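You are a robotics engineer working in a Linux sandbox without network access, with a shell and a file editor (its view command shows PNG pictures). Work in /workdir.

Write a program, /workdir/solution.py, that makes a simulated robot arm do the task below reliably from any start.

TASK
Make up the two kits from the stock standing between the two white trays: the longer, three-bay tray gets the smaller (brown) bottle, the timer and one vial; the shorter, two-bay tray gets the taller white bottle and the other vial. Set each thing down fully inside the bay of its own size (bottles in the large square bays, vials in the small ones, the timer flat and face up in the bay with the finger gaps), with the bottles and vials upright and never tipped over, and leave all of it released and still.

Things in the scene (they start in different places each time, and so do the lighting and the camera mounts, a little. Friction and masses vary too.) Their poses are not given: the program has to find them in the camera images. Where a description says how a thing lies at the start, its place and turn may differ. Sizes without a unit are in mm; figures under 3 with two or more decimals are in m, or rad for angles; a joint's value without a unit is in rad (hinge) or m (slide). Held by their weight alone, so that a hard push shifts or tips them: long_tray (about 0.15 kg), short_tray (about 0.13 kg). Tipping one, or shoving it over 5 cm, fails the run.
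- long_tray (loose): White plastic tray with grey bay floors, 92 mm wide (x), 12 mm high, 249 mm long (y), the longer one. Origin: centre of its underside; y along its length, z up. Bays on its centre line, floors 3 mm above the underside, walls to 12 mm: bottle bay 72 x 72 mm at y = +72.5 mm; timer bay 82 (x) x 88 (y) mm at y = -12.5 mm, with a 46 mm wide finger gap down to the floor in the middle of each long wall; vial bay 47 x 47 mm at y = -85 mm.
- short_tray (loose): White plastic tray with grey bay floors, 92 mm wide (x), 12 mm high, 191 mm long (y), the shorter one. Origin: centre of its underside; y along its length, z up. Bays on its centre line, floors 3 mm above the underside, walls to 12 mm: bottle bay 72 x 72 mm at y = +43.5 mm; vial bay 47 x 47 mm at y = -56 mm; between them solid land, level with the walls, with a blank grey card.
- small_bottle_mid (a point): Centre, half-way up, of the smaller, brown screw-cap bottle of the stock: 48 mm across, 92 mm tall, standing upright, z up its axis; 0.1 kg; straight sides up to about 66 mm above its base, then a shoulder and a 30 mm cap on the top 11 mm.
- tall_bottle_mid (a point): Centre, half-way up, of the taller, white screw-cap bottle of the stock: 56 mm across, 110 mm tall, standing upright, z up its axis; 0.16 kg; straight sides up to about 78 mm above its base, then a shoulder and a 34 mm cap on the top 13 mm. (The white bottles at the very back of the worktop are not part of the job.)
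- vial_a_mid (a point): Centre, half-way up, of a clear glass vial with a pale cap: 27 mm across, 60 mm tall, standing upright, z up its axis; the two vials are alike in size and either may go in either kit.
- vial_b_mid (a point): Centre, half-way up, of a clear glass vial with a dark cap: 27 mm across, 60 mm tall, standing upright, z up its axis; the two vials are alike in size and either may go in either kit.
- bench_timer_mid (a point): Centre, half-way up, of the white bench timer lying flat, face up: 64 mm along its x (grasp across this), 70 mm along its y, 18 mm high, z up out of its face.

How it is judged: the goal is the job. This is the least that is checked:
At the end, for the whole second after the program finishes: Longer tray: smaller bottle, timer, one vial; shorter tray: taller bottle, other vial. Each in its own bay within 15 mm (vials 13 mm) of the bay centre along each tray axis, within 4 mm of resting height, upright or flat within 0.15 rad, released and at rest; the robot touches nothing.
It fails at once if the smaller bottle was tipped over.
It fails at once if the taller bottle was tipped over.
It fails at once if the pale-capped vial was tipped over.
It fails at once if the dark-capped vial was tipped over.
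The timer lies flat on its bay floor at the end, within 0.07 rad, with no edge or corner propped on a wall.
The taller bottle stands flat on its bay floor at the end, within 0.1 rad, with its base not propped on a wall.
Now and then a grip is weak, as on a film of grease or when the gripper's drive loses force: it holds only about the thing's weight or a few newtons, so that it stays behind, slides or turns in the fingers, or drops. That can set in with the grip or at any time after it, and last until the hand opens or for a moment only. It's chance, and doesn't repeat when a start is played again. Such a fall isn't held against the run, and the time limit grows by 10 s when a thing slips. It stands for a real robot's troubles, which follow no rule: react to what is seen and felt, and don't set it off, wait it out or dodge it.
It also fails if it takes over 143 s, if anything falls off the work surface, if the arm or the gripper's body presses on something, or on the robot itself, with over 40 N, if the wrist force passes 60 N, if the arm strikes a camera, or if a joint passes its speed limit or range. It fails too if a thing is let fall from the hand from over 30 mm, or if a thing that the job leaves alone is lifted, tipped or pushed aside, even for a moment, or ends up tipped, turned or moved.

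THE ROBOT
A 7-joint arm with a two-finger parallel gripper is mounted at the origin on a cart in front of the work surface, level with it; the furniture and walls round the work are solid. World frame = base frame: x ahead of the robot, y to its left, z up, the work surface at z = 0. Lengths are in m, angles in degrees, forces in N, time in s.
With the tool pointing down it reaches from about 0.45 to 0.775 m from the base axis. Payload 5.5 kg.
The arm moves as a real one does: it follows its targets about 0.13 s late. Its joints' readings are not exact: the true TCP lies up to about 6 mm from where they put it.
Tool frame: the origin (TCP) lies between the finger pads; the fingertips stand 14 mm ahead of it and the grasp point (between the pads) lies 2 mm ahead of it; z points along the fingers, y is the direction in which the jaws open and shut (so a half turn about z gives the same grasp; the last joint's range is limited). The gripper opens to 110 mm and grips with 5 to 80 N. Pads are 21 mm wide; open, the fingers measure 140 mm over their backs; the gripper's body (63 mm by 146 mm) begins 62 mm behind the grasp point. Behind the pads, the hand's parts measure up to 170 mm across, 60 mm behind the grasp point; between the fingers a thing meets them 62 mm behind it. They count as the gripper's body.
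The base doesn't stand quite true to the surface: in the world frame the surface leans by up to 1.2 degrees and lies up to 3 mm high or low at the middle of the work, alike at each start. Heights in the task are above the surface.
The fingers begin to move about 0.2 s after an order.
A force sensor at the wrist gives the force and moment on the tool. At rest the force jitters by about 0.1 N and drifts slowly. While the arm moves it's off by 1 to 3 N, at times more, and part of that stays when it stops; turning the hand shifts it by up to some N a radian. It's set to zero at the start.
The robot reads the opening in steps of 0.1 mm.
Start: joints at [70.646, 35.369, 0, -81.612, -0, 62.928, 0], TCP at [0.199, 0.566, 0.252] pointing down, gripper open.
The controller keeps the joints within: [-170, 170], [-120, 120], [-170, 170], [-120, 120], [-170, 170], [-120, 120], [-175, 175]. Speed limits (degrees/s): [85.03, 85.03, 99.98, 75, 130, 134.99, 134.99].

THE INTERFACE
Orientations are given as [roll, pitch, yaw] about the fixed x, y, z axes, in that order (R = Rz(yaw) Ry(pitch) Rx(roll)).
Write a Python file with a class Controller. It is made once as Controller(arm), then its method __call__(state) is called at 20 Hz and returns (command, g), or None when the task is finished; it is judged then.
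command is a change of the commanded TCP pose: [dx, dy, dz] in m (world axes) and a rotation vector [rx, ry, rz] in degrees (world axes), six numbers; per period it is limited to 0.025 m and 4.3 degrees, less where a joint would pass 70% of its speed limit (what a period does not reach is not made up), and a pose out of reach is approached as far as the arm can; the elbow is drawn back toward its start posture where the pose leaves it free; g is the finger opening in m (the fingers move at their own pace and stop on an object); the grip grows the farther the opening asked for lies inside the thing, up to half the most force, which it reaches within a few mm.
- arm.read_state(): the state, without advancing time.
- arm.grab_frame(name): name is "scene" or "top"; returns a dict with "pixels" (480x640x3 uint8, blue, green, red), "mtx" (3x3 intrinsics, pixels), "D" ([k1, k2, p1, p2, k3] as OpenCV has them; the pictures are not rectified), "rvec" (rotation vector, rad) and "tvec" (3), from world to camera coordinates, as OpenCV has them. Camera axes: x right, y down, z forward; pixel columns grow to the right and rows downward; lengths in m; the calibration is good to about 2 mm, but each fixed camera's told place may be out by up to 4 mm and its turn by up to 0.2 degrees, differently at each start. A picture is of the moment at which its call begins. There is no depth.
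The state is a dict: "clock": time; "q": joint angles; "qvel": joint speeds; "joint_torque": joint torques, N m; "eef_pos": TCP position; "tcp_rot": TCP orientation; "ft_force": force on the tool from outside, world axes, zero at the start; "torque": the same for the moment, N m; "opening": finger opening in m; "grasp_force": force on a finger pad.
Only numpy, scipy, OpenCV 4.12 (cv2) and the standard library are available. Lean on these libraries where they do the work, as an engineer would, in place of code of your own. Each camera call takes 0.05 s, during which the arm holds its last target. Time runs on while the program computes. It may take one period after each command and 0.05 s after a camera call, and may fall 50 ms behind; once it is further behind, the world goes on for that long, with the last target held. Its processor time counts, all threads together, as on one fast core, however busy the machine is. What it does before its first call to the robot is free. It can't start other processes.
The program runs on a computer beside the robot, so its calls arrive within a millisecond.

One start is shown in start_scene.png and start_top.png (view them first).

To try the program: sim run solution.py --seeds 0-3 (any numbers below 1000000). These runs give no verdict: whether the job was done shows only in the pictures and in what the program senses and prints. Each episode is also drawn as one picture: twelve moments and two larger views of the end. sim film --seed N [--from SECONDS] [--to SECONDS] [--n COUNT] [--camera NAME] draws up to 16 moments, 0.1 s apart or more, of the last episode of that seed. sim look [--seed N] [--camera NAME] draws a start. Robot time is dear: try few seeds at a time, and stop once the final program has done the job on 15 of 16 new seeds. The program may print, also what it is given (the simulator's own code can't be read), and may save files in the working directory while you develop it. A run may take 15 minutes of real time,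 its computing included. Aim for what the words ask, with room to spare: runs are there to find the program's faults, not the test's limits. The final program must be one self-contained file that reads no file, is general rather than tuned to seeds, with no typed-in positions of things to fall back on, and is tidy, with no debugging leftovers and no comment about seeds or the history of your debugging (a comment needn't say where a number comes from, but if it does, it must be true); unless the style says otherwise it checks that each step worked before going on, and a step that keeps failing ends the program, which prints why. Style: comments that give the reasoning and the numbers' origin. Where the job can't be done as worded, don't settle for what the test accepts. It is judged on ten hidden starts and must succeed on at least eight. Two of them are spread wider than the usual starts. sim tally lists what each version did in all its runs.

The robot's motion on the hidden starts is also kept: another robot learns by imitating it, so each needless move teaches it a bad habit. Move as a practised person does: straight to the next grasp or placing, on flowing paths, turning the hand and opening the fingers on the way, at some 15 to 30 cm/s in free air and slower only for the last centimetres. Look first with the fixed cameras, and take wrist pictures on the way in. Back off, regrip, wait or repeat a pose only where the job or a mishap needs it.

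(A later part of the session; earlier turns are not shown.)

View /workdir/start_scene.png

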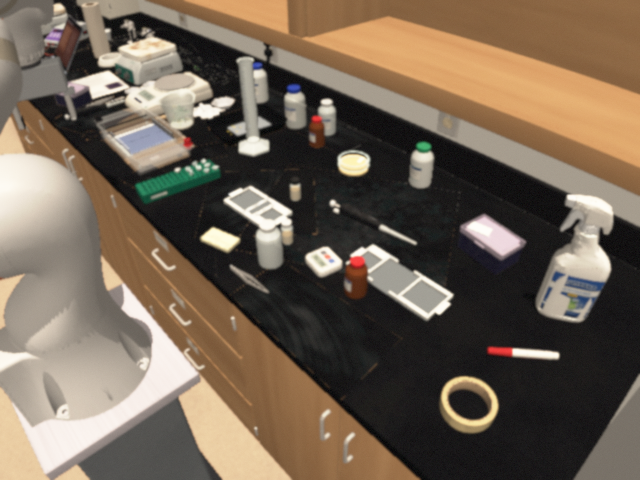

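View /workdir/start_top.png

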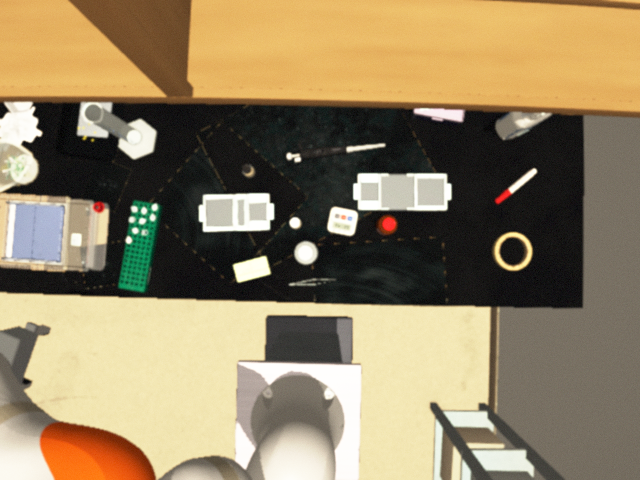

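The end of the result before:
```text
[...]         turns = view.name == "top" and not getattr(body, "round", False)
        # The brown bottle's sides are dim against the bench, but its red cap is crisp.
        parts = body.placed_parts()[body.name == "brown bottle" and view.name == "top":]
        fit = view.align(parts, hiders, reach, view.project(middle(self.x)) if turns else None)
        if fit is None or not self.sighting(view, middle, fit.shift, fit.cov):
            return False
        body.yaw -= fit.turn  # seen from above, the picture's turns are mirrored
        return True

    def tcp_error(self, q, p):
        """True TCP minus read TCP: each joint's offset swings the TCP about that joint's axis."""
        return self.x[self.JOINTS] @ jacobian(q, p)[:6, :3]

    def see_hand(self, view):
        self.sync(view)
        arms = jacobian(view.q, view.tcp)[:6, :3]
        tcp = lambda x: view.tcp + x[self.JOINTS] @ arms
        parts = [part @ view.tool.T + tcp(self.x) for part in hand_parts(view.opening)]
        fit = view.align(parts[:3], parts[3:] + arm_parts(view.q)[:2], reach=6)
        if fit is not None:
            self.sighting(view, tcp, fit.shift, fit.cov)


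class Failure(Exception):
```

```bash
cd /workdir && cat build.py && awk 'length>120{print FILENAME": "FNR": "$0}' p1.py p2.py p3.py; cat solution.py | sed -n 1,760p
```

```bash
cd /workdir && sim tally | tail -40
```

```text
import re
s=''.join(open(f'p{i}.py').read() for i in (1,2,3))
s=s.replace("    def note(self, *a):\n        pass\n\n","")
s=''.join(l for l in s.splitlines(True) if 'self.note(' not in l and 'self.fit = fit' not in l and 'find_trays.pairs' not in l)
open('solution.py','w').write(s)
p2.py: 104:                 cv2.line(lit, *(np.round(centre + s * axis).astype(int).tolist() for s in (along.min(), along.max())), 1, 6)
p2.py: 153:         self.place_room = self.rooms(self.place, np.full(len(place_yaws), self.widths.max() + 2 * RELEASE_GAP), obstacles)
p3.py: 228:             score = likeness(view, item, square_of_offsets(6 * MM, 2 * MM), self.in_front(view, item) + self.robot_in(view))
p3.py: 263:         ranked.sort(key=lambda r: -r[0]); self.note('score', item.name, ranked[0][0], ranked[1][0] if len(ranked) > 1 else 0)
p3.py: 321:         trays = {"brown bottle": [long_tray], "timer": [long_tray], "white bottle": [short_tray]}.get(item.name, self.trays)
p3.py: 484:             arrival = yield from self.travel(Route(self.pose, plan.pick, (self.g, self.g), self.obstacles()), early=0.15)
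"""Make up two kits: move two bottles, two vials and a timer into the bays of two trays.

1. One picture from each fixed camera finds the trays and the stock. Outlines are fitted to a fraction
   of a pixel, and a Kalman filter ties the two cameras together.
2. A search picks the order, the vial for each tray, and for each thing a hand yaw and tilt that clear
   its neighbours and the shelf over the back of the bench.
3. On the way, the scene camera sights the hand, which takes out most of the arm's own position error:
   the bays leave only 8 to 10 mm a side.
4. Things are carried low, set down by touch, and then checked in a picture. When a grip weakens the
   thing is put down and gripped afresh; when it falls it is looked for again.
"""
import functools
from collections import Counter, deque, namedtuple

import cv2
import numpy as np
from scipy.spatial.distance import cdist
from scipy.spatial.transform import Rotation

cv2.setNumThreads(1)
MM = 1e-3
UP = np.array([0.0, 0.0, 1.0])

# ---------------------------------------------------------------- the cell
# Everything is planned in the bench frame, whose z = 0 is the work surface. Its lean and height are
# alike at each start; they were estimated by touching it, and predict set-downs to within 2 mm.
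BENCH_R = Rotation.from_rotvec([-0.0160, -0.0100, 0.0]).as_matrix()
BENCH_T = np.array([0.55, 0.0, 0.001]) - BENCH_R @ [0.55, 0.0, 0.0]
SHELF_FRONT, SHELF_UNDERSIDE = 0.717, 0.364  # triangulated from the two cameras
SEARCH_X, SEARCH_Y = (0.31, 0.79), (-0.56, 0.52)  # the bench in reach, as far as the top camera sees it


def rot_z(a):
    c, s = np.cos(a), np.sin(a)
    return np.array([[c, -s, 0.0], [s, c, 0.0], [0.0, 0.0, 1.0]])


def wrap(a, period=2 * np.pi):
    return (a + period / 2) % period - period / 2


def box(x, y, z):
    """Corners (m) of a box given by three ranges in mm."""
    return MM * np.array([[a, b, c] for a in x for b in y for c in z], float)


def lathe(*rings):
    """Points (m) of a body of revolution given by (radius, height) rings in mm."""
    a = np.linspace(0, 2 * np.pi, 24, endpoint=False)
    return MM * np.vstack([np.c_[r * np.cos(a), r * np.sin(a), np.full(24, z)] for r, z in rings])


def rounded_box(hx, hy, radius, heights):
    rings = lathe(*[(radius, z) for z in heights])
    return rings + np.sign(rings.round(9)) * [hx - radius, hy - radius, 0] * MM


class Body:
    """A thing on the bench: convex parts in its own frame, and where it stands."""

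    def __init__(self, name, parts):
        self.name, self.parts = name, parts
        self.xy, self.z, self.yaw = None, 0.0, 0.0
        self.height = max(p[:, 2].max() for p in parts)

    def origin(self):
        return np.array([*self.xy, self.z])

    def placed_parts(self):
        return [p @ rot_z(self.yaw).T + self.origin() for p in self.parts]


class Tray(Body):
    """`bays` gives each bay's place along y and its size in x and y. The length includes a 12 mm tab
    at each end."""

    def __init__(self, name, length, bays):
        end = length / 2 - 12
        wide = (-46, 46)
        parts = [box((-20, 20), (-end - 12, end + 12), (8, 12))]
        if "timer" in bays:
            y = bays["timer"][0]
            parts += [box(wide, (-end, end), (0, 3)), box(wide, (-end, y - 23), (0, 12)),
                      box(wide, (y + 23, end), (0, 12))]
        else:
            parts += [box(wide, (-end, end), (0, 12))]
        super().__init__(name, parts)
        self.half = MM * np.array([46, end])
        self.bays = {k: MM * np.array(v, float) for k, v in bays.items()}

    def bay_centre(self, bay):
        return self.xy + rot_z(self.yaw)[:2, 1] * self.bays[bay][0]

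    def holds(self, item):
        """Whether the item lies inside its bay, give or take 2 mm of measuring error."""
        local = (np.vstack(item.placed_parts())[:, :2] - self.bay_centre(item.bay)) @ rot_z(self.yaw)[:2, :2]
        return within(local, self.bays[item.bay][1:] / 2 + 2 * MM).all()


class Item(Body):
    """A thing of the stock: a round flask (bottle or vial) or the timer."""

    def __init__(self, name, bay, width, parts, shoulder=None, cap=None):
        super().__init__(name, parts)
        self.bay, self.width = bay, width * MM
        self.round = shoulder is not None
        if self.round:
            self.shoulder, self.cap = shoulder * MM, cap * MM


def flask(name, bay, width, height, shoulder, cap, cap_height):
    r, neck = width / 2, height - cap_height
    parts = [lathe((r, 0), (r, shoulder), (0.8 * r, (shoulder + neck) / 2 + 1), (0.42 * cap, neck)),
             lathe((cap / 2, neck), (cap / 2, height))]
    return Item(name, bay, width, parts, shoulder, cap)


def make_bodies():
    """Sizes are the task sheet's; the vials' caps and the timer's corners are read off pictures."""
    trays = [Tray("long tray", 249, {"bottle": (72.5, 72, 72), "timer": (-12.5, 82, 88), "vial": (-85, 47, 47)}),
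             Tray("short tray", 191, {"bottle": (43.5, 72, 72), "vial": (-56, 47, 47)})]
    items = [flask("brown bottle", "bottle", 48, 92, 66, 30, 11),
             flask("white bottle", "bottle", 56, 110, 78, 34, 13),
             Item("timer", "timer", 64, [rounded_box(32, 35, 10, (0, 18))]),
             flask("pale vial", "vial", 27, 60, 44, 23, 10),
             flask("dark vial", "vial", 27, 60, 44, 23, 10)]
    return trays, items


def hand_parts(opening):
    """Convex parts of the gripper in the tool frame, as fitted to pictures of it. The first three
    (housing, fingers) have crisp outlines; black pads, slides and wrist only hide what is behind."""
    g, mirror = opening / 2 / MM, [1, -1, 1]
    finger = np.vstack([box((-10.5, 10.5), (g + 2, g + 15), (14,)), box((-12, 12), (g + 2, g + 15), (-60,))])
    pad = box((-10.5, 10.5), (g, g + 2), (-14, 14))
    slide = box((-23, 23), (g - 5, g + 30), (-63, -58))
    return [box((-23, 23), (-73, 73), (-134, -62.5)), finger, finger * mirror,
            pad, pad * mirror, slide, slide * mirror, lathe((35, -134), (52, -165), (75, -230), (90, -300))]


def joint_frames(q):
    """Each joint's place and axis. The link lengths are the LBR iiwa 14's; they reproduce the start
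    pose in the task sheet."""
    R, at, places, axes = np.eye(3), np.zeros(3), [], []
    y = np.array([0.0, 1.0, 0.0])
    for angle, rise, axis in zip(np.radians(q), (0, 0.36, 0, 0.42, 0, 0.40, 0), (UP, y, UP, -y, UP, y, UP)):
        at = at + rise * R[:, 2]
        places.append(at)
        axes.append(R @ axis)
        R = R @ cv2.Rodrigues(angle * axis)[0]
    return np.array(places), np.array(axes)


def jacobian(q, p):
    """One row per joint: the shift of the point p and the turn of the hand per radian."""
    places, axes = joint_frames(q)
    return np.c_[np.cross(axes, p - places), axes]


def arm_parts(q):
    """Generous hulls round the upper arm and the forearm, to tell what they hide."""
    ball = lathe((60, -75), (100, 0), (60, 75))
    places = (joint_frames(q)[0] - BENCH_T) @ BENCH_R
    return [np.vstack([ball + places[i], ball + places[j]]) for i, j in ((0, 1), (1, 3), (3, 5))]


# ---------------------------------------------------------------- pictures
# shift: pixels; cov: its covariance; turn: rad; support: share of the outline that lies on an edge.
Fit = namedtuple("Fit", "shift cov turn support")


class View:
    """One picture and its camera, referred to the bench frame."""

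    q = tcp = tool = opening = None  # the arm's readings at that moment
    first = None                     # the same camera's first picture
    on_tray = None                   # in a first picture, the mask of the empty trays

    def __init__(self, name, frame):
        self.name = name
        self.bgr = frame["pixels"]
        self.value = cv2.max(cv2.max(self.bgr[..., 0], self.bgr[..., 1]), self.bgr[..., 2]).astype(np.float32)
        self.K, self.D = np.asarray(frame["mtx"], float), np.asarray(frame["D"], float)
        R = Rotation.from_rotvec(np.ravel(frame["rvec"])).as_matrix()
        self.told = R @ BENCH_R, R @ BENCH_T + np.ravel(frame["tvec"])
        self.correct(np.zeros(6))

    def correct(self, error):
        turn = cv2.Rodrigues(error[:3])[0]
        self.R, self.t = turn @ self.told[0], turn @ self.told[1] + error[3:]
        self.centre = -self.R.T @ self.t

    @functools.cached_property
    def colours(self):
        return colour_maps(self)

    def project(self, points):
        # cv2.projectPoints also builds a Jacobian, which is too slow for whole grids.
        c = np.asarray(points) @ self.R.T + self.t
        x, y = c[..., 0] / c[..., 2], c[..., 1] / c[..., 2]
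        k1, k2, p1, p2, k3 = self.D
        r2 = x * x + y * y
        s = 1 + r2 * (k1 + r2 * (k2 + r2 * k3))
        x, y = x * s + 2 * p1 * x * y + p2 * (r2 + 2 * x * x), y * s + p1 * (r2 + 2 * y * y) + 2 * p2 * x * y
        return np.stack([self.K[0, 0] * x + self.K[0, 2], self.K[1, 1] * y + self.K[1, 2]], -1)

    def hull(self, part):
        return cv2.convexHull(self.project(part).astype(np.float32))[:, 0]

    def mask(self, parts, grow=0):
        """1 where the parts, grown by some pixels, cover the picture."""
        m = np.zeros(self.value.shape, np.uint8)
        for part in parts:
            cv2.fillConvexPoly(m, np.round(self.hull(part) * 16).astype(np.int32), 1, shift=4)
        if grow:
            m = cv2.dilate(m, cv2.getStructuringElement(cv2.MORPH_ELLIPSE, (2 * grow + 1,) * 2))
        return m

    def outline(self, parts, hiders=()):
        """Points a pixel apart on the parts' joint silhouette, with outward normals."""
        polygons = []
        for part in [*parts, *hiders]:
            h = self.hull(part).astype(float)
            e = np.roll(h, -1, 0) - h
            length = np.hypot(*e.T)
            polygons.append((h, e / length[:, None], length))
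        points, normals, owner = [], [], []
        for i, (h, e, length) in enumerate(polygons[:len(parts)]):
            start = np.r_[0, np.cumsum(length)]
            s = np.arange(0.5, start[-1], 1.0)
            k = np.searchsorted(start, s) - 1
            points.append(h[k] + e[k] * (s - start[k])[:, None])
            normals.append(e[k][:, ::-1] * [1, -1])
            owner.append(np.full(len(s), i))
        points, normals, owner = np.vstack(points), np.vstack(normals), np.concatenate(owner)
        keep = np.all((points > 3) & (points < np.array(self.value.shape[::-1]) - 4), axis=1)
        for i, (h, e, _) in enumerate(polygons):
            n = e[:, ::-1] * [1, -1]
            outside = ((points + normals) @ n.T - np.sum(h * n, 1)).max(1)
            keep &= (owner == i) | (outside > (0.3 if i < len(parts) else 2.0))
        return points[keep], normals[keep]

    def edge_strength(self, points, normals):
        """Fall in brightness across an outline: everything here is lighter than the black bench."""
        return sample(self.value, points - 0.75 * normals) - sample(self.value, points + 0.75 * normals)

    def contrast(self, points, normals):
        """0 to 1 for a change of colour across an outline, either way: this also works on a tray."""
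        inner, outer = (sample(self.bgr, points + k * normals).astype(np.float32) for k in (-1, 1))
        return np.tanh(np.abs(inner - outer).max(-1) / (12 + 0.08 * np.maximum(inner, outer).max(-1)))

    def align(self, parts, hiders=(), reach=4, pivot=None):
        """Fit the outline to the picture, within `reach` pixels and turning it about the pixel `pivot`
        if one is given. Returns a Fit, or None if too little of the outline shows."""
        points, normals = self.outline(parts, hiders)
        if len(points) < 12:
            return None
        steps = np.arange(-reach, reach + 0.1, 1.0)
        shifts = np.stack(np.meshgrid(steps, steps), -1).reshape(-1, 1, 2)
        score = np.tanh(self.edge_strength(points + shifts, normals) / 40).clip(0).mean(1)
        arm = points - (points.mean(0) if pivot is None else pivot)
        # Unknowns: shift, turn, and a swelling, since overexposed things look a little too large.
        J = np.c_[normals, arm[:, 0] * normals[:, 1] - arm[:, 1] * normals[:, 0], np.ones(len(points))]
        prior = np.diag([0.01, 0.01, 1e9 if pivot is None else 1.0, 4.0])
        x = np.r_[shifts[score.argmax(), 0], 0.0, 0.0]
        across = np.arange(-2, 2.1, 0.5)
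        rows = np.arange(len(points))
        for _ in range(4):
            offsets = (J @ x)[:, None] + across
            slide = points + x[:2] - normals * (normals @ x[:2])[:, None]
            g = self.edge_strength(slide[:, None] + offsets[..., None] * normals[:, None], normals[:, None])
            k = g.argmax(1).clip(1, len(across) - 2)
            a, b, c = g[rows, k - 1], g[rows, k], g[rows, k + 1]
            found = (b > 8) & (b >= a) & (b >= c)
            measured = offsets[rows, k] + 0.25 * (a - c) / np.minimum(a - 2 * b + c, -1e-3)
            w = found * np.minimum(b / 25, 1) / (1 + ((measured - J @ x) / 0.7) ** 2)
            A = J.T @ (w[:, None] * J) + prior
            x = np.linalg.solve(A, J.T @ (w * measured))
        if w.sum() < max(8, 0.2 * len(points)):
            return None
        # Blur ties neighbouring points together, and the lens model leaves a floor.
        return Fit(x[:2], 2.0 * np.linalg.inv(A)[:2, :2] + 0.35 ** 2 * np.eye(2), x[2], w.mean())


def sample(image, uv):
    """Bilinear values of an image at an array of pixel positions."""
    flat = np.ascontiguousarray(uv, np.float32).reshape(-1, uv.shape[-2], 2)
    out = cv2.remap(image, flat, None, cv2.INTER_LINEAR, borderMode=cv2.BORDER_REPLICATE)
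    return out.reshape(uv.shape[:-1] + image.shape[2:])


def bench_grid(step, z):
    x, y = np.meshgrid(np.arange(*SEARCH_X, step), np.arange(*SEARCH_Y, step), indexing="ij")
    return np.stack([x, y, np.full_like(x, z)], -1)


def ramp(v, low, high):
    return np.clip((v - low) / (high - low), 0, 1).astype(np.float32)
< truncated lines 310-493 >
...w.project(at + offsets)).astype(np.float32))
    return score


def has_slid(view, parts, hiders):
    """Whether a held thing's lower edge shows more clearly further down than where it should be.
    Only edges against the bench count: a tray behind it has plenty of its own."""
    points, normals = view.outline(parts, hiders)
    points, normals = (a[normals[:, 1] > 0.5] for a in (points, normals))
    if len(points) < 6:
        return False
    slides, middle = np.arange(-4, 34), parts[0].mean(0)
    points = points + (view.project(middle - MM * np.outer(slides, UP)) - view.project(middle))[:, None]
    here, below = points[slides <= 4], points[slides >= 9]
    bench = 1 - sample(np.maximum(view.first.on_tray, view.mask(hiders, 2)), below)
    lower = np.mean(bench * np.tanh(view.edge_strength(below, normals) / 25), 1).max()
    return lower > max(0.88, view.contrast(here, normals).mean(1).max() + 0.08)


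def square_of_offsets(reach, step):
    a = np.arange(-reach, reach + step / 2, step)
    return np.stack(np.meshgrid(a, a, [0.0]), -1).reshape(-1, 3)


# ---------------------------------------------------------------- estimation
class Estimator:
    """Extended Kalman filter over both cameras' mounting errors, the arm's joint offsets and the
    places of all bodies, so that the hand and the things end up in one consistent frame."""

    CAMERA = {"top": slice(0, 6), "scene": slice(6, 12)}
    JOINTS = slice(12, 18)

    def __init__(self, bodies):
        self.slot = {b: slice(18 + 2 * i, 20 + 2 * i) for i, b in enumerate(bodies)}
        # About half the stated bounds: 0.2 degrees and 4 mm per camera, 6 mm at the TCP.
        camera = [np.radians(0.11)] * 3 + [2.2 * MM] * 3
        sigma = np.r_[camera, camera, [np.radians(0.15)] * 6, [0.02] * (2 * len(bodies))]
        self.x, self.P = np.zeros(len(sigma)), np.diag(sigma ** 2)

    def place(self, body, sigma=0.02):
        """Start afresh on a body from the place it holds now."""
        k = self.slot[body]
        self.x[k], self.P[k, :], self.P[:, k] = body.xy, 0, 0
        self.P[k, k] = sigma ** 2 * np.eye(2)

    def update(self, model, residual, cov, gate=16):
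        """Fold in one measurement of model(x), unless it is too far off to be believed."""
        base = model(self.x)
        H = np.array([model(self.x + d) - base for d in 1e-6 * np.eye(len(self.x))]).T / 1e-6
        model(self.x)
        S = H @ self.P @ H.T + cov
        if residual @ np.linalg.solve(S, residual) > gate:
            return False
        gain = self.P @ H.T @ np.linalg.inv(S)
        self.x = self.x + gain @ residual
        self.P = self.P - gain @ S @ gain.T
        for body, k in self.slot.items():
            if body.xy is not None:
                body.xy = self.x[k].copy()
        return True

    def sync(self, view):
        view.correct(self.x[self.CAMERA[view.name]])
        return view

    def sighting(self, view, point, shift, cov):
        def model(x):
            view.correct(x[self.CAMERA[view.name]])
            return view.project(point(x))
        accepted = self.update(model, shift, cov)
        self.sync(view)
        return accepted

    def see_body(self, view, body, hiders, reach):
        self.sync(view)
        middle = lambda x: np.array([*x[self.slot[body]], body.z + body.height / 2])
        turns = view.name == "top" and not getattr(body, "round", False)
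        # The brown bottle's sides are dim against the bench, but its red cap is crisp.
        parts = body.placed_parts()[body.name == "brown bottle" and view.name == "top":]
        fit = view.align(parts, hiders, reach, view.project(middle(self.x)) if turns else None)
        if fit is None or not self.sighting(view, middle, fit.shift, fit.cov):
            return False
        body.yaw -= fit.turn  # seen from above, the picture's turns are mirrored
        return True

    def tcp_error(self, q, p):
        """True TCP minus read TCP: each joint's offset swings the TCP about that joint's axis."""
        return self.x[self.JOINTS] @ jacobian(q, p)[:6, :3]

    def see_hand(self, view):
        self.sync(view)
        arms = jacobian(view.q, view.tcp)[:6, :3]
        tcp = lambda x: view.tcp + x[self.JOINTS] @ arms
        parts = [part @ view.tool.T + tcp(self.x) for part in hand_parts(view.opening)]
        fit = view.align(parts[:3], parts[3:] + arm_parts(view.q)[:2], reach=6)
        if fit is not None:
            self.sighting(view, tcp, fit.shift, fit.cov)


class Failure(Exception):
    """The job cannot go on."""


# ---------------------------------------------------------------- clearances
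# A pose is [x, y, z, yaw, tilt] of the TCP. At yaw 0 the jaws open along y. Tilt is about the jaw
# axis, so the pads stay upright and an upright thing stays upright; positive tilt leans the wrist
# toward the hand's -x.
TOOL_DOWN = np.diag([-1.0, 1.0, -1.0])


def tool_rotation(pose):
    return Rotation.from_euler("ZY", [pose[3], -pose[4]]).as_matrix() @ TOOL_DOWN


def tool_yaw(R):
    return np.arctan2(-R[0, 1], R[1, 1])


def top_points(body, xy=None, z=None, yaw=None):
    """Points over a body's upper surfaces. Everything reaches in from above, so these suffice."""
    if isinstance(body, Tray):
        x, y = np.meshgrid(np.linspace(-1, 1, 11) * body.half[0], np.linspace(-1, 1, 25) * body.half[1])
        points = np.c_[x.ravel(), y.ravel()]
        rims = [points, [[s, t * (body.half[1] + 0.012)] for s in (-0.02, 0, 0.02) for t in (-1, 1)]]
        edge = np.linspace(-0.5, 0.5, 7)
        for at, wide, long in body.bays.values():
            rims += [[[s * wide, at + e * long], [e * wide, at + s * long]] for s in (-0.5, 0.5) for e in edge]
        points = np.vstack(rims)
        for bay, (at, wide, long) in body.bays.items():
            points = points[~within(points - [0, at], np.array([wide, long]) / 2 - 1e-5)]
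            if bay == "timer":
                points = points[np.abs(points[:, 1] - at) > 0.0229]
        points = np.c_[points, np.full(len(points), body.height)]
    elif body.round:
        r, cap, top = body.width / 2 / MM, body.cap / 2 / MM, body.height / MM
        points = np.vstack([lathe((r, body.shoulder / MM + 8))[::1 if r > 20 else 2], lathe((cap, top))[::2]])
    else:
        x, y = np.meshgrid(np.linspace(-32, 32, 7), np.linspace(-35, 35, 7))
        points = MM * np.c_[x.ravel(), y.ravel(), np.full(x.size, 18)]
    xy, z, yaw = (body.xy, body.z, body.yaw) if xy is None else (xy, z, yaw)
    return points @ rot_z(yaw).T + [*xy, z]


def support_height(item, trays):
    """What an item at its place rests on: the bench, a bay floor, or (leaning) a tray's wall."""
    for tray in trays:
        if cdist([item.xy], top_points(tray)[:, :2]).min() < item.width / 2 - 3 * MM:
            return tray.height - 2 * MM
        if within((item.xy - tray.xy) @ rot_z(tray.yaw)[:2, :2], tray.half):
            return FLOOR
    return 0.0


def clearance(poses, opening, points, load=None):
    """Distance from the hand at each pose (rows) to each point (columns), with two more columns for
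    the shelf and the arm's reach. `load` is (item, TCP height over its base, its yaw in the hand)."""
    x, y, z, yaw, tilt = (c[:, None] for c in np.atleast_2d(poses).astype(np.float32).T)
    half = np.reshape(opening, (-1, 1)).astype(np.float32) / 2
    px, py, pz = points.astype(np.float32).T
    dx, dy, dz = px - x, py - y, pz - z
    u, v = dx * np.cos(yaw) + dy * np.sin(yaw), dy * np.cos(yaw) - dx * np.sin(yaw)
    wide, back = np.abs(u * np.cos(tilt) + dz * np.sin(tilt)), dz * np.cos(tilt) - u * np.sin(tilt)
    across = np.abs(v)
    beyond = lambda *gaps: np.sqrt(sum(np.maximum(g, 0) ** 2 for g in gaps))
    # Fingers and housing, with the task sheet's sizes.
    d = np.minimum(beyond(wide - 0.012, np.abs(across - half - 0.0075) - 0.0075, -0.014 - back),
                   beyond(wide - 0.0315, across - np.maximum(0.073, half + 0.030), 0.058 - back))
    if load:
        item, grip, turn = load
        if item.round:
            d = np.minimum(d, beyond(np.hypot(u, v) - item.width / 2, -grip - dz))
        else:
            a, b = u * np.cos(turn) + v * np.sin(turn), v * np.cos(turn) - u * np.sin(turn)
            d = np.minimum(d, beyond(np.abs(a) - 0.032, np.abs(b) - 0.035, -grip - dz))
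    lean_x, lean_y = -np.sin(tilt) * np.cos(yaw), -np.sin(tilt) * np.sin(yaw)
    # The wrist meets the shelf like a ball of 70 mm radius, 0.29 m behind the TCP (found by touch).
    shelf = beyond(SHELF_FRONT - x - 0.29 * lean_x, SHELF_UNDERSIDE - z - 0.29 * np.cos(tilt)) - 0.070
    # With the elbow at its 120 degree limit the wrist, 0.269 m behind the TCP, is 0.41 m from the shoulder.
    span = np.sqrt((x + 0.269 * lean_x) ** 2 + (y + 0.269 * lean_y) ** 2 + (z + 0.269 * np.cos(tilt) - 0.36) ** 2)
    return np.hstack([d, shelf, np.minimum(span - 0.41, 0.80 - span)])


def find_clutter(top, bodies):
    """Points on whatever else lies about. One view gives no heights: 22 mm covers the flat things
    among the stock, 70 mm the racks and boxes beyond the trays."""
    grid = bench_grid(3 * MM, 0.01)
    known = top.mask([p for b in bodies for p in b.placed_parts()], 3)
    lit = sample(np.maximum(top.colours["pale"], top.colours["red"]) * (1 - known), top.project(grid)) > 0.5
    lit &= grid[..., 0] > SEARCH_X[0] + 0.015  # nearer than that, the floor can show past the bench's edge
    lit = cv2.morphologyEx(lit.astype(np.uint8), cv2.MORPH_OPEN, np.ones((2, 2), np.uint8))
    # A pipette's black handle does not show: where a thin light rod points at something within
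    # 160 mm, count the stretch between as taken, 24 mm wide. (A grid cell is 3 mm.)
    cells = cv2.findNonZero(lit)
    for blob in cv2.findContours(lit, cv2.RETR_EXTERNAL, cv2.CHAIN_APPROX_NONE)[0]:
        centre, size, _ = cv2.minAreaRect(blob)
        if max(size) > 25 and min(size) < 7:
            axis = cv2.fitLine(blob, cv2.DIST_L2, 0, 0.01, 0.01)[:2, 0]
            along, aside = ((cells[:, 0] - centre) @ np.array([axis, [-axis[1], axis[0]]]).T).T
            along = along[(np.abs(aside) < 4) & (np.abs(along) < max(size) / 2 + 53)]
            if np.ptp(along) > max(size) + 20:
                cv2.line(lit, *(np.round(centre + s * axis).astype(int).tolist() for s in (along.min(), along.max())), 1, 6)
    lit = cv2.dilate(lit, np.ones((3, 3), np.uint8))
    points = grid[::3, ::3][lit[::3, ::3] > 0]
    ys = np.concatenate([p[:, 1] for b in bodies for p in b.placed_parts()])
    points[:, 2] = np.where((points[:, 1] < ys.min()) | (points[:, 1] > ys.max()), 0.07, 0.022)
    return points


# ---------------------------------------------------------------- which thing next, and how to hold it
FLOOR = 3 * MM        # bay floors above the bench
CARRY = 30 * MM       # a carried thing clears trays and timer, yet has little way to fall
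ROOM = 12 * MM        # clearance beyond which more is no better
RELEASE_GAP = 7 * MM  # each finger backs off this far to let go
# Flasks are held on their straight sides just above the middle: they hang stably, and can slide a
# long way before they leave the pads. On the timer the fingertips stay 5 mm above the bench.
GRIP_HEIGHT = {"brown bottle": 0.050, "white bottle": 0.062, "pale vial": 0.034, "dark vial": 0.034, "timer": 0.019}
TILTS = np.radians([0, 9, -9, 17, -17, 25, -25, 33, -33])
LAST_JOINT = np.radians(155)  # the last joint reads about bearing - yaw, and ends at 175 degrees

# pick, place: poses; width: across the grasp; gap: from each open finger to the item; turn: the
# item's yaw in the hand; drop: how far above the floor it is let go.
Plan = namedtuple("Plan", "cost item tray pick place width gap turn drop")


def crowding(gap):
    """Price of a clearance, in seconds of motion that would be worth spending to avoid it."""
    return np.maximum((ROOM - gap) / (4 * MM), 0) ** 2 + 1000 * (gap < 1.5 * MM)


class Transfer:
    """All the ways of taking one item to one tray, with their clearance to each possible obstacle."""

    def __init__(self, item, tray, obstacles, camera):
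        self.item, self.tray, self.goal = item, tray, tray.bay_centre(item.bay)
        if item.round:
            pick_yaws, place_yaws = np.radians(np.arange(0, 180, 15)), np.radians(np.arange(0, 360, 15))
            self.widths = np.full(len(pick_yaws), item.width)
        else:
            # Across its 64 mm side, or failing that its 70 mm side, which also fits the 82 mm bay.
            pick_yaws, place_yaws = item.yaw + np.radians([90, 0]), tray.yaw + np.radians([90, 270, 0, 180])
            self.widths = np.array([item.width, 0.070])
        self.pick = self.poses(item.xy, item.z, pick_yaws)
        self.place = self.poses(self.goal, FLOOR, place_yaws)
        if not item.round:
            # Fingers that are not in the finger gaps stop on the walls, and the timer falls the last
            # 4 mm. Their small clearance makes this a last resort, for a tray far under the shelf.
            self.place[2:, :, 2] += 7 * MM
        self.gaps = MM * np.array([12, 7])
        self.pick_room = [self.rooms(self.pick, self.widths + 2 * g, obstacles) for g in self.gaps]
        self.place_room = self.rooms(self.place, np.full(len(place_yaws), self.widths.max() + 2 * RELEASE_GAP), obstacles)
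        self.turns = wrap(place_yaws - pick_yaws[:, None])
        # Jaws across the scene camera's line of sight leave the thing visible between them, and jaws
        # across the tray suit every bay.
        sight = np.arctan2(*(item.xy - camera[:2])[::-1])
        habit = 0.3 * np.sin(pick_yaws - sight) ** 2 + 0.15 * np.cos(pick_yaws) ** 2 + 3 * (self.widths > item.width)
        self.base = (habit[:, None] + 0.4 * self.turns ** 2)[..., None] + 5 * TILTS ** 2 + 0.3 * (TILTS != 0)
        self.in_the_way = {key: self.blocks(points) for key, points in obstacles.items() if key}

    def poses(self, xy, z, yaws):
        # A tilted fingertip's corner hangs lower.
        rise = lambda tilt: max(0.0105 * abs(np.sin(tilt)) + 0.014 * (np.cos(tilt) - 1), 0)
        return np.array([[[*xy, z + GRIP_HEIGHT[self.item.name] + rise(t), yaw, t] for t in TILTS] for yaw in yaws])

    def rooms(self, poses, openings, obstacles):
        flat, openings = poses.reshape(-1, 5), np.repeat(openings, len(TILTS))
        rooms = {}
        for key, points in obstacles.items():
            near = points[np.linalg.norm(points[:, :2] - flat[0, :2], axis=1) < 0.13]
            room = clearance(flat, openings, near).min(1)
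            if key is None:
                # The shelf and the reach must also allow for the way in and out, above the thing.
                for z in (0.09, 0.15):
                    above = flat * [1, 1, 0, 1, 1] + [0, 0, z, 0, 0]
                    room = np.minimum(room, clearance(above, openings, near[:0]).min(1) - 3 * MM)
            rooms[key] = room.reshape(poses.shape[:2])
        return rooms

    def blocks(self, points):
        """Whether these points force the carry into a detour."""
```

```text
versions 1-2: 12 runs
version 3, probe.py: 1 runs, on seeds 0; peak wrist force 60 N, highest fall 0 mm, largest shift of a thing to be left alone 0 mm
version 4, probe.py: 1 runs, on seeds 0; peak wrist force 18 N, highest fall 0 mm, largest shift of a thing to be left alone 0 mm
version 5, probe2.py: 1 runs, on seeds 0; peak wrist force 2 N, highest fall 0 mm, largest shift of a thing to be left alone 0 mm
version 6, dev.py: 1 runs, on seeds 0; peak wrist force 63 N, highest fall 0 mm, largest shift of a thing to be left alone 0 mm
version 7, dev.py: 1 runs, on seeds 0; peak wrist force 44 N, highest fall 0 mm, largest shift of a thing to be left alone 0 mm
version 8, probe3.py: 1 runs, on seeds 0; peak wrist force 42 N, highest fall 0 mm, largest shift of a thing to be left alone 0 mm
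version 9, dev.py: 6 runs, on seeds 1-6; peak wrist force 26 N, highest fall 0 mm, largest shift of a thing to be left alone 0 mm
version 10, dev.py: 2 runs, on seeds 2,6; peak wrist force 24 N, highest fall 0 mm, largest shift of a thing to be left alone 0 mm
version 11, dev.py: 8 runs, on seeds 7-14; peak wrist force 30 N, highest fall 0 mm, largest shift of a thing to be left alone 0 mm
version 12, grab.py: 40 runs, on seeds 100-139; peak wrist force 0 N, highest fall 0 mm, largest shift of a thing to be left alone 0 mm
version 13, dev.py: 3 runs, on seeds 101,104,139; peak wrist force 43 N, highest fall 0 mm, largest shift of a thing to be left alone 0 mm
version 14, dev.py: 3 runs, on seeds 101,104,139; peak wrist force 33 N, highest fall 26 mm, largest shift of a thing to be left alone 0 mm
The program as it stands hasn't run.
```

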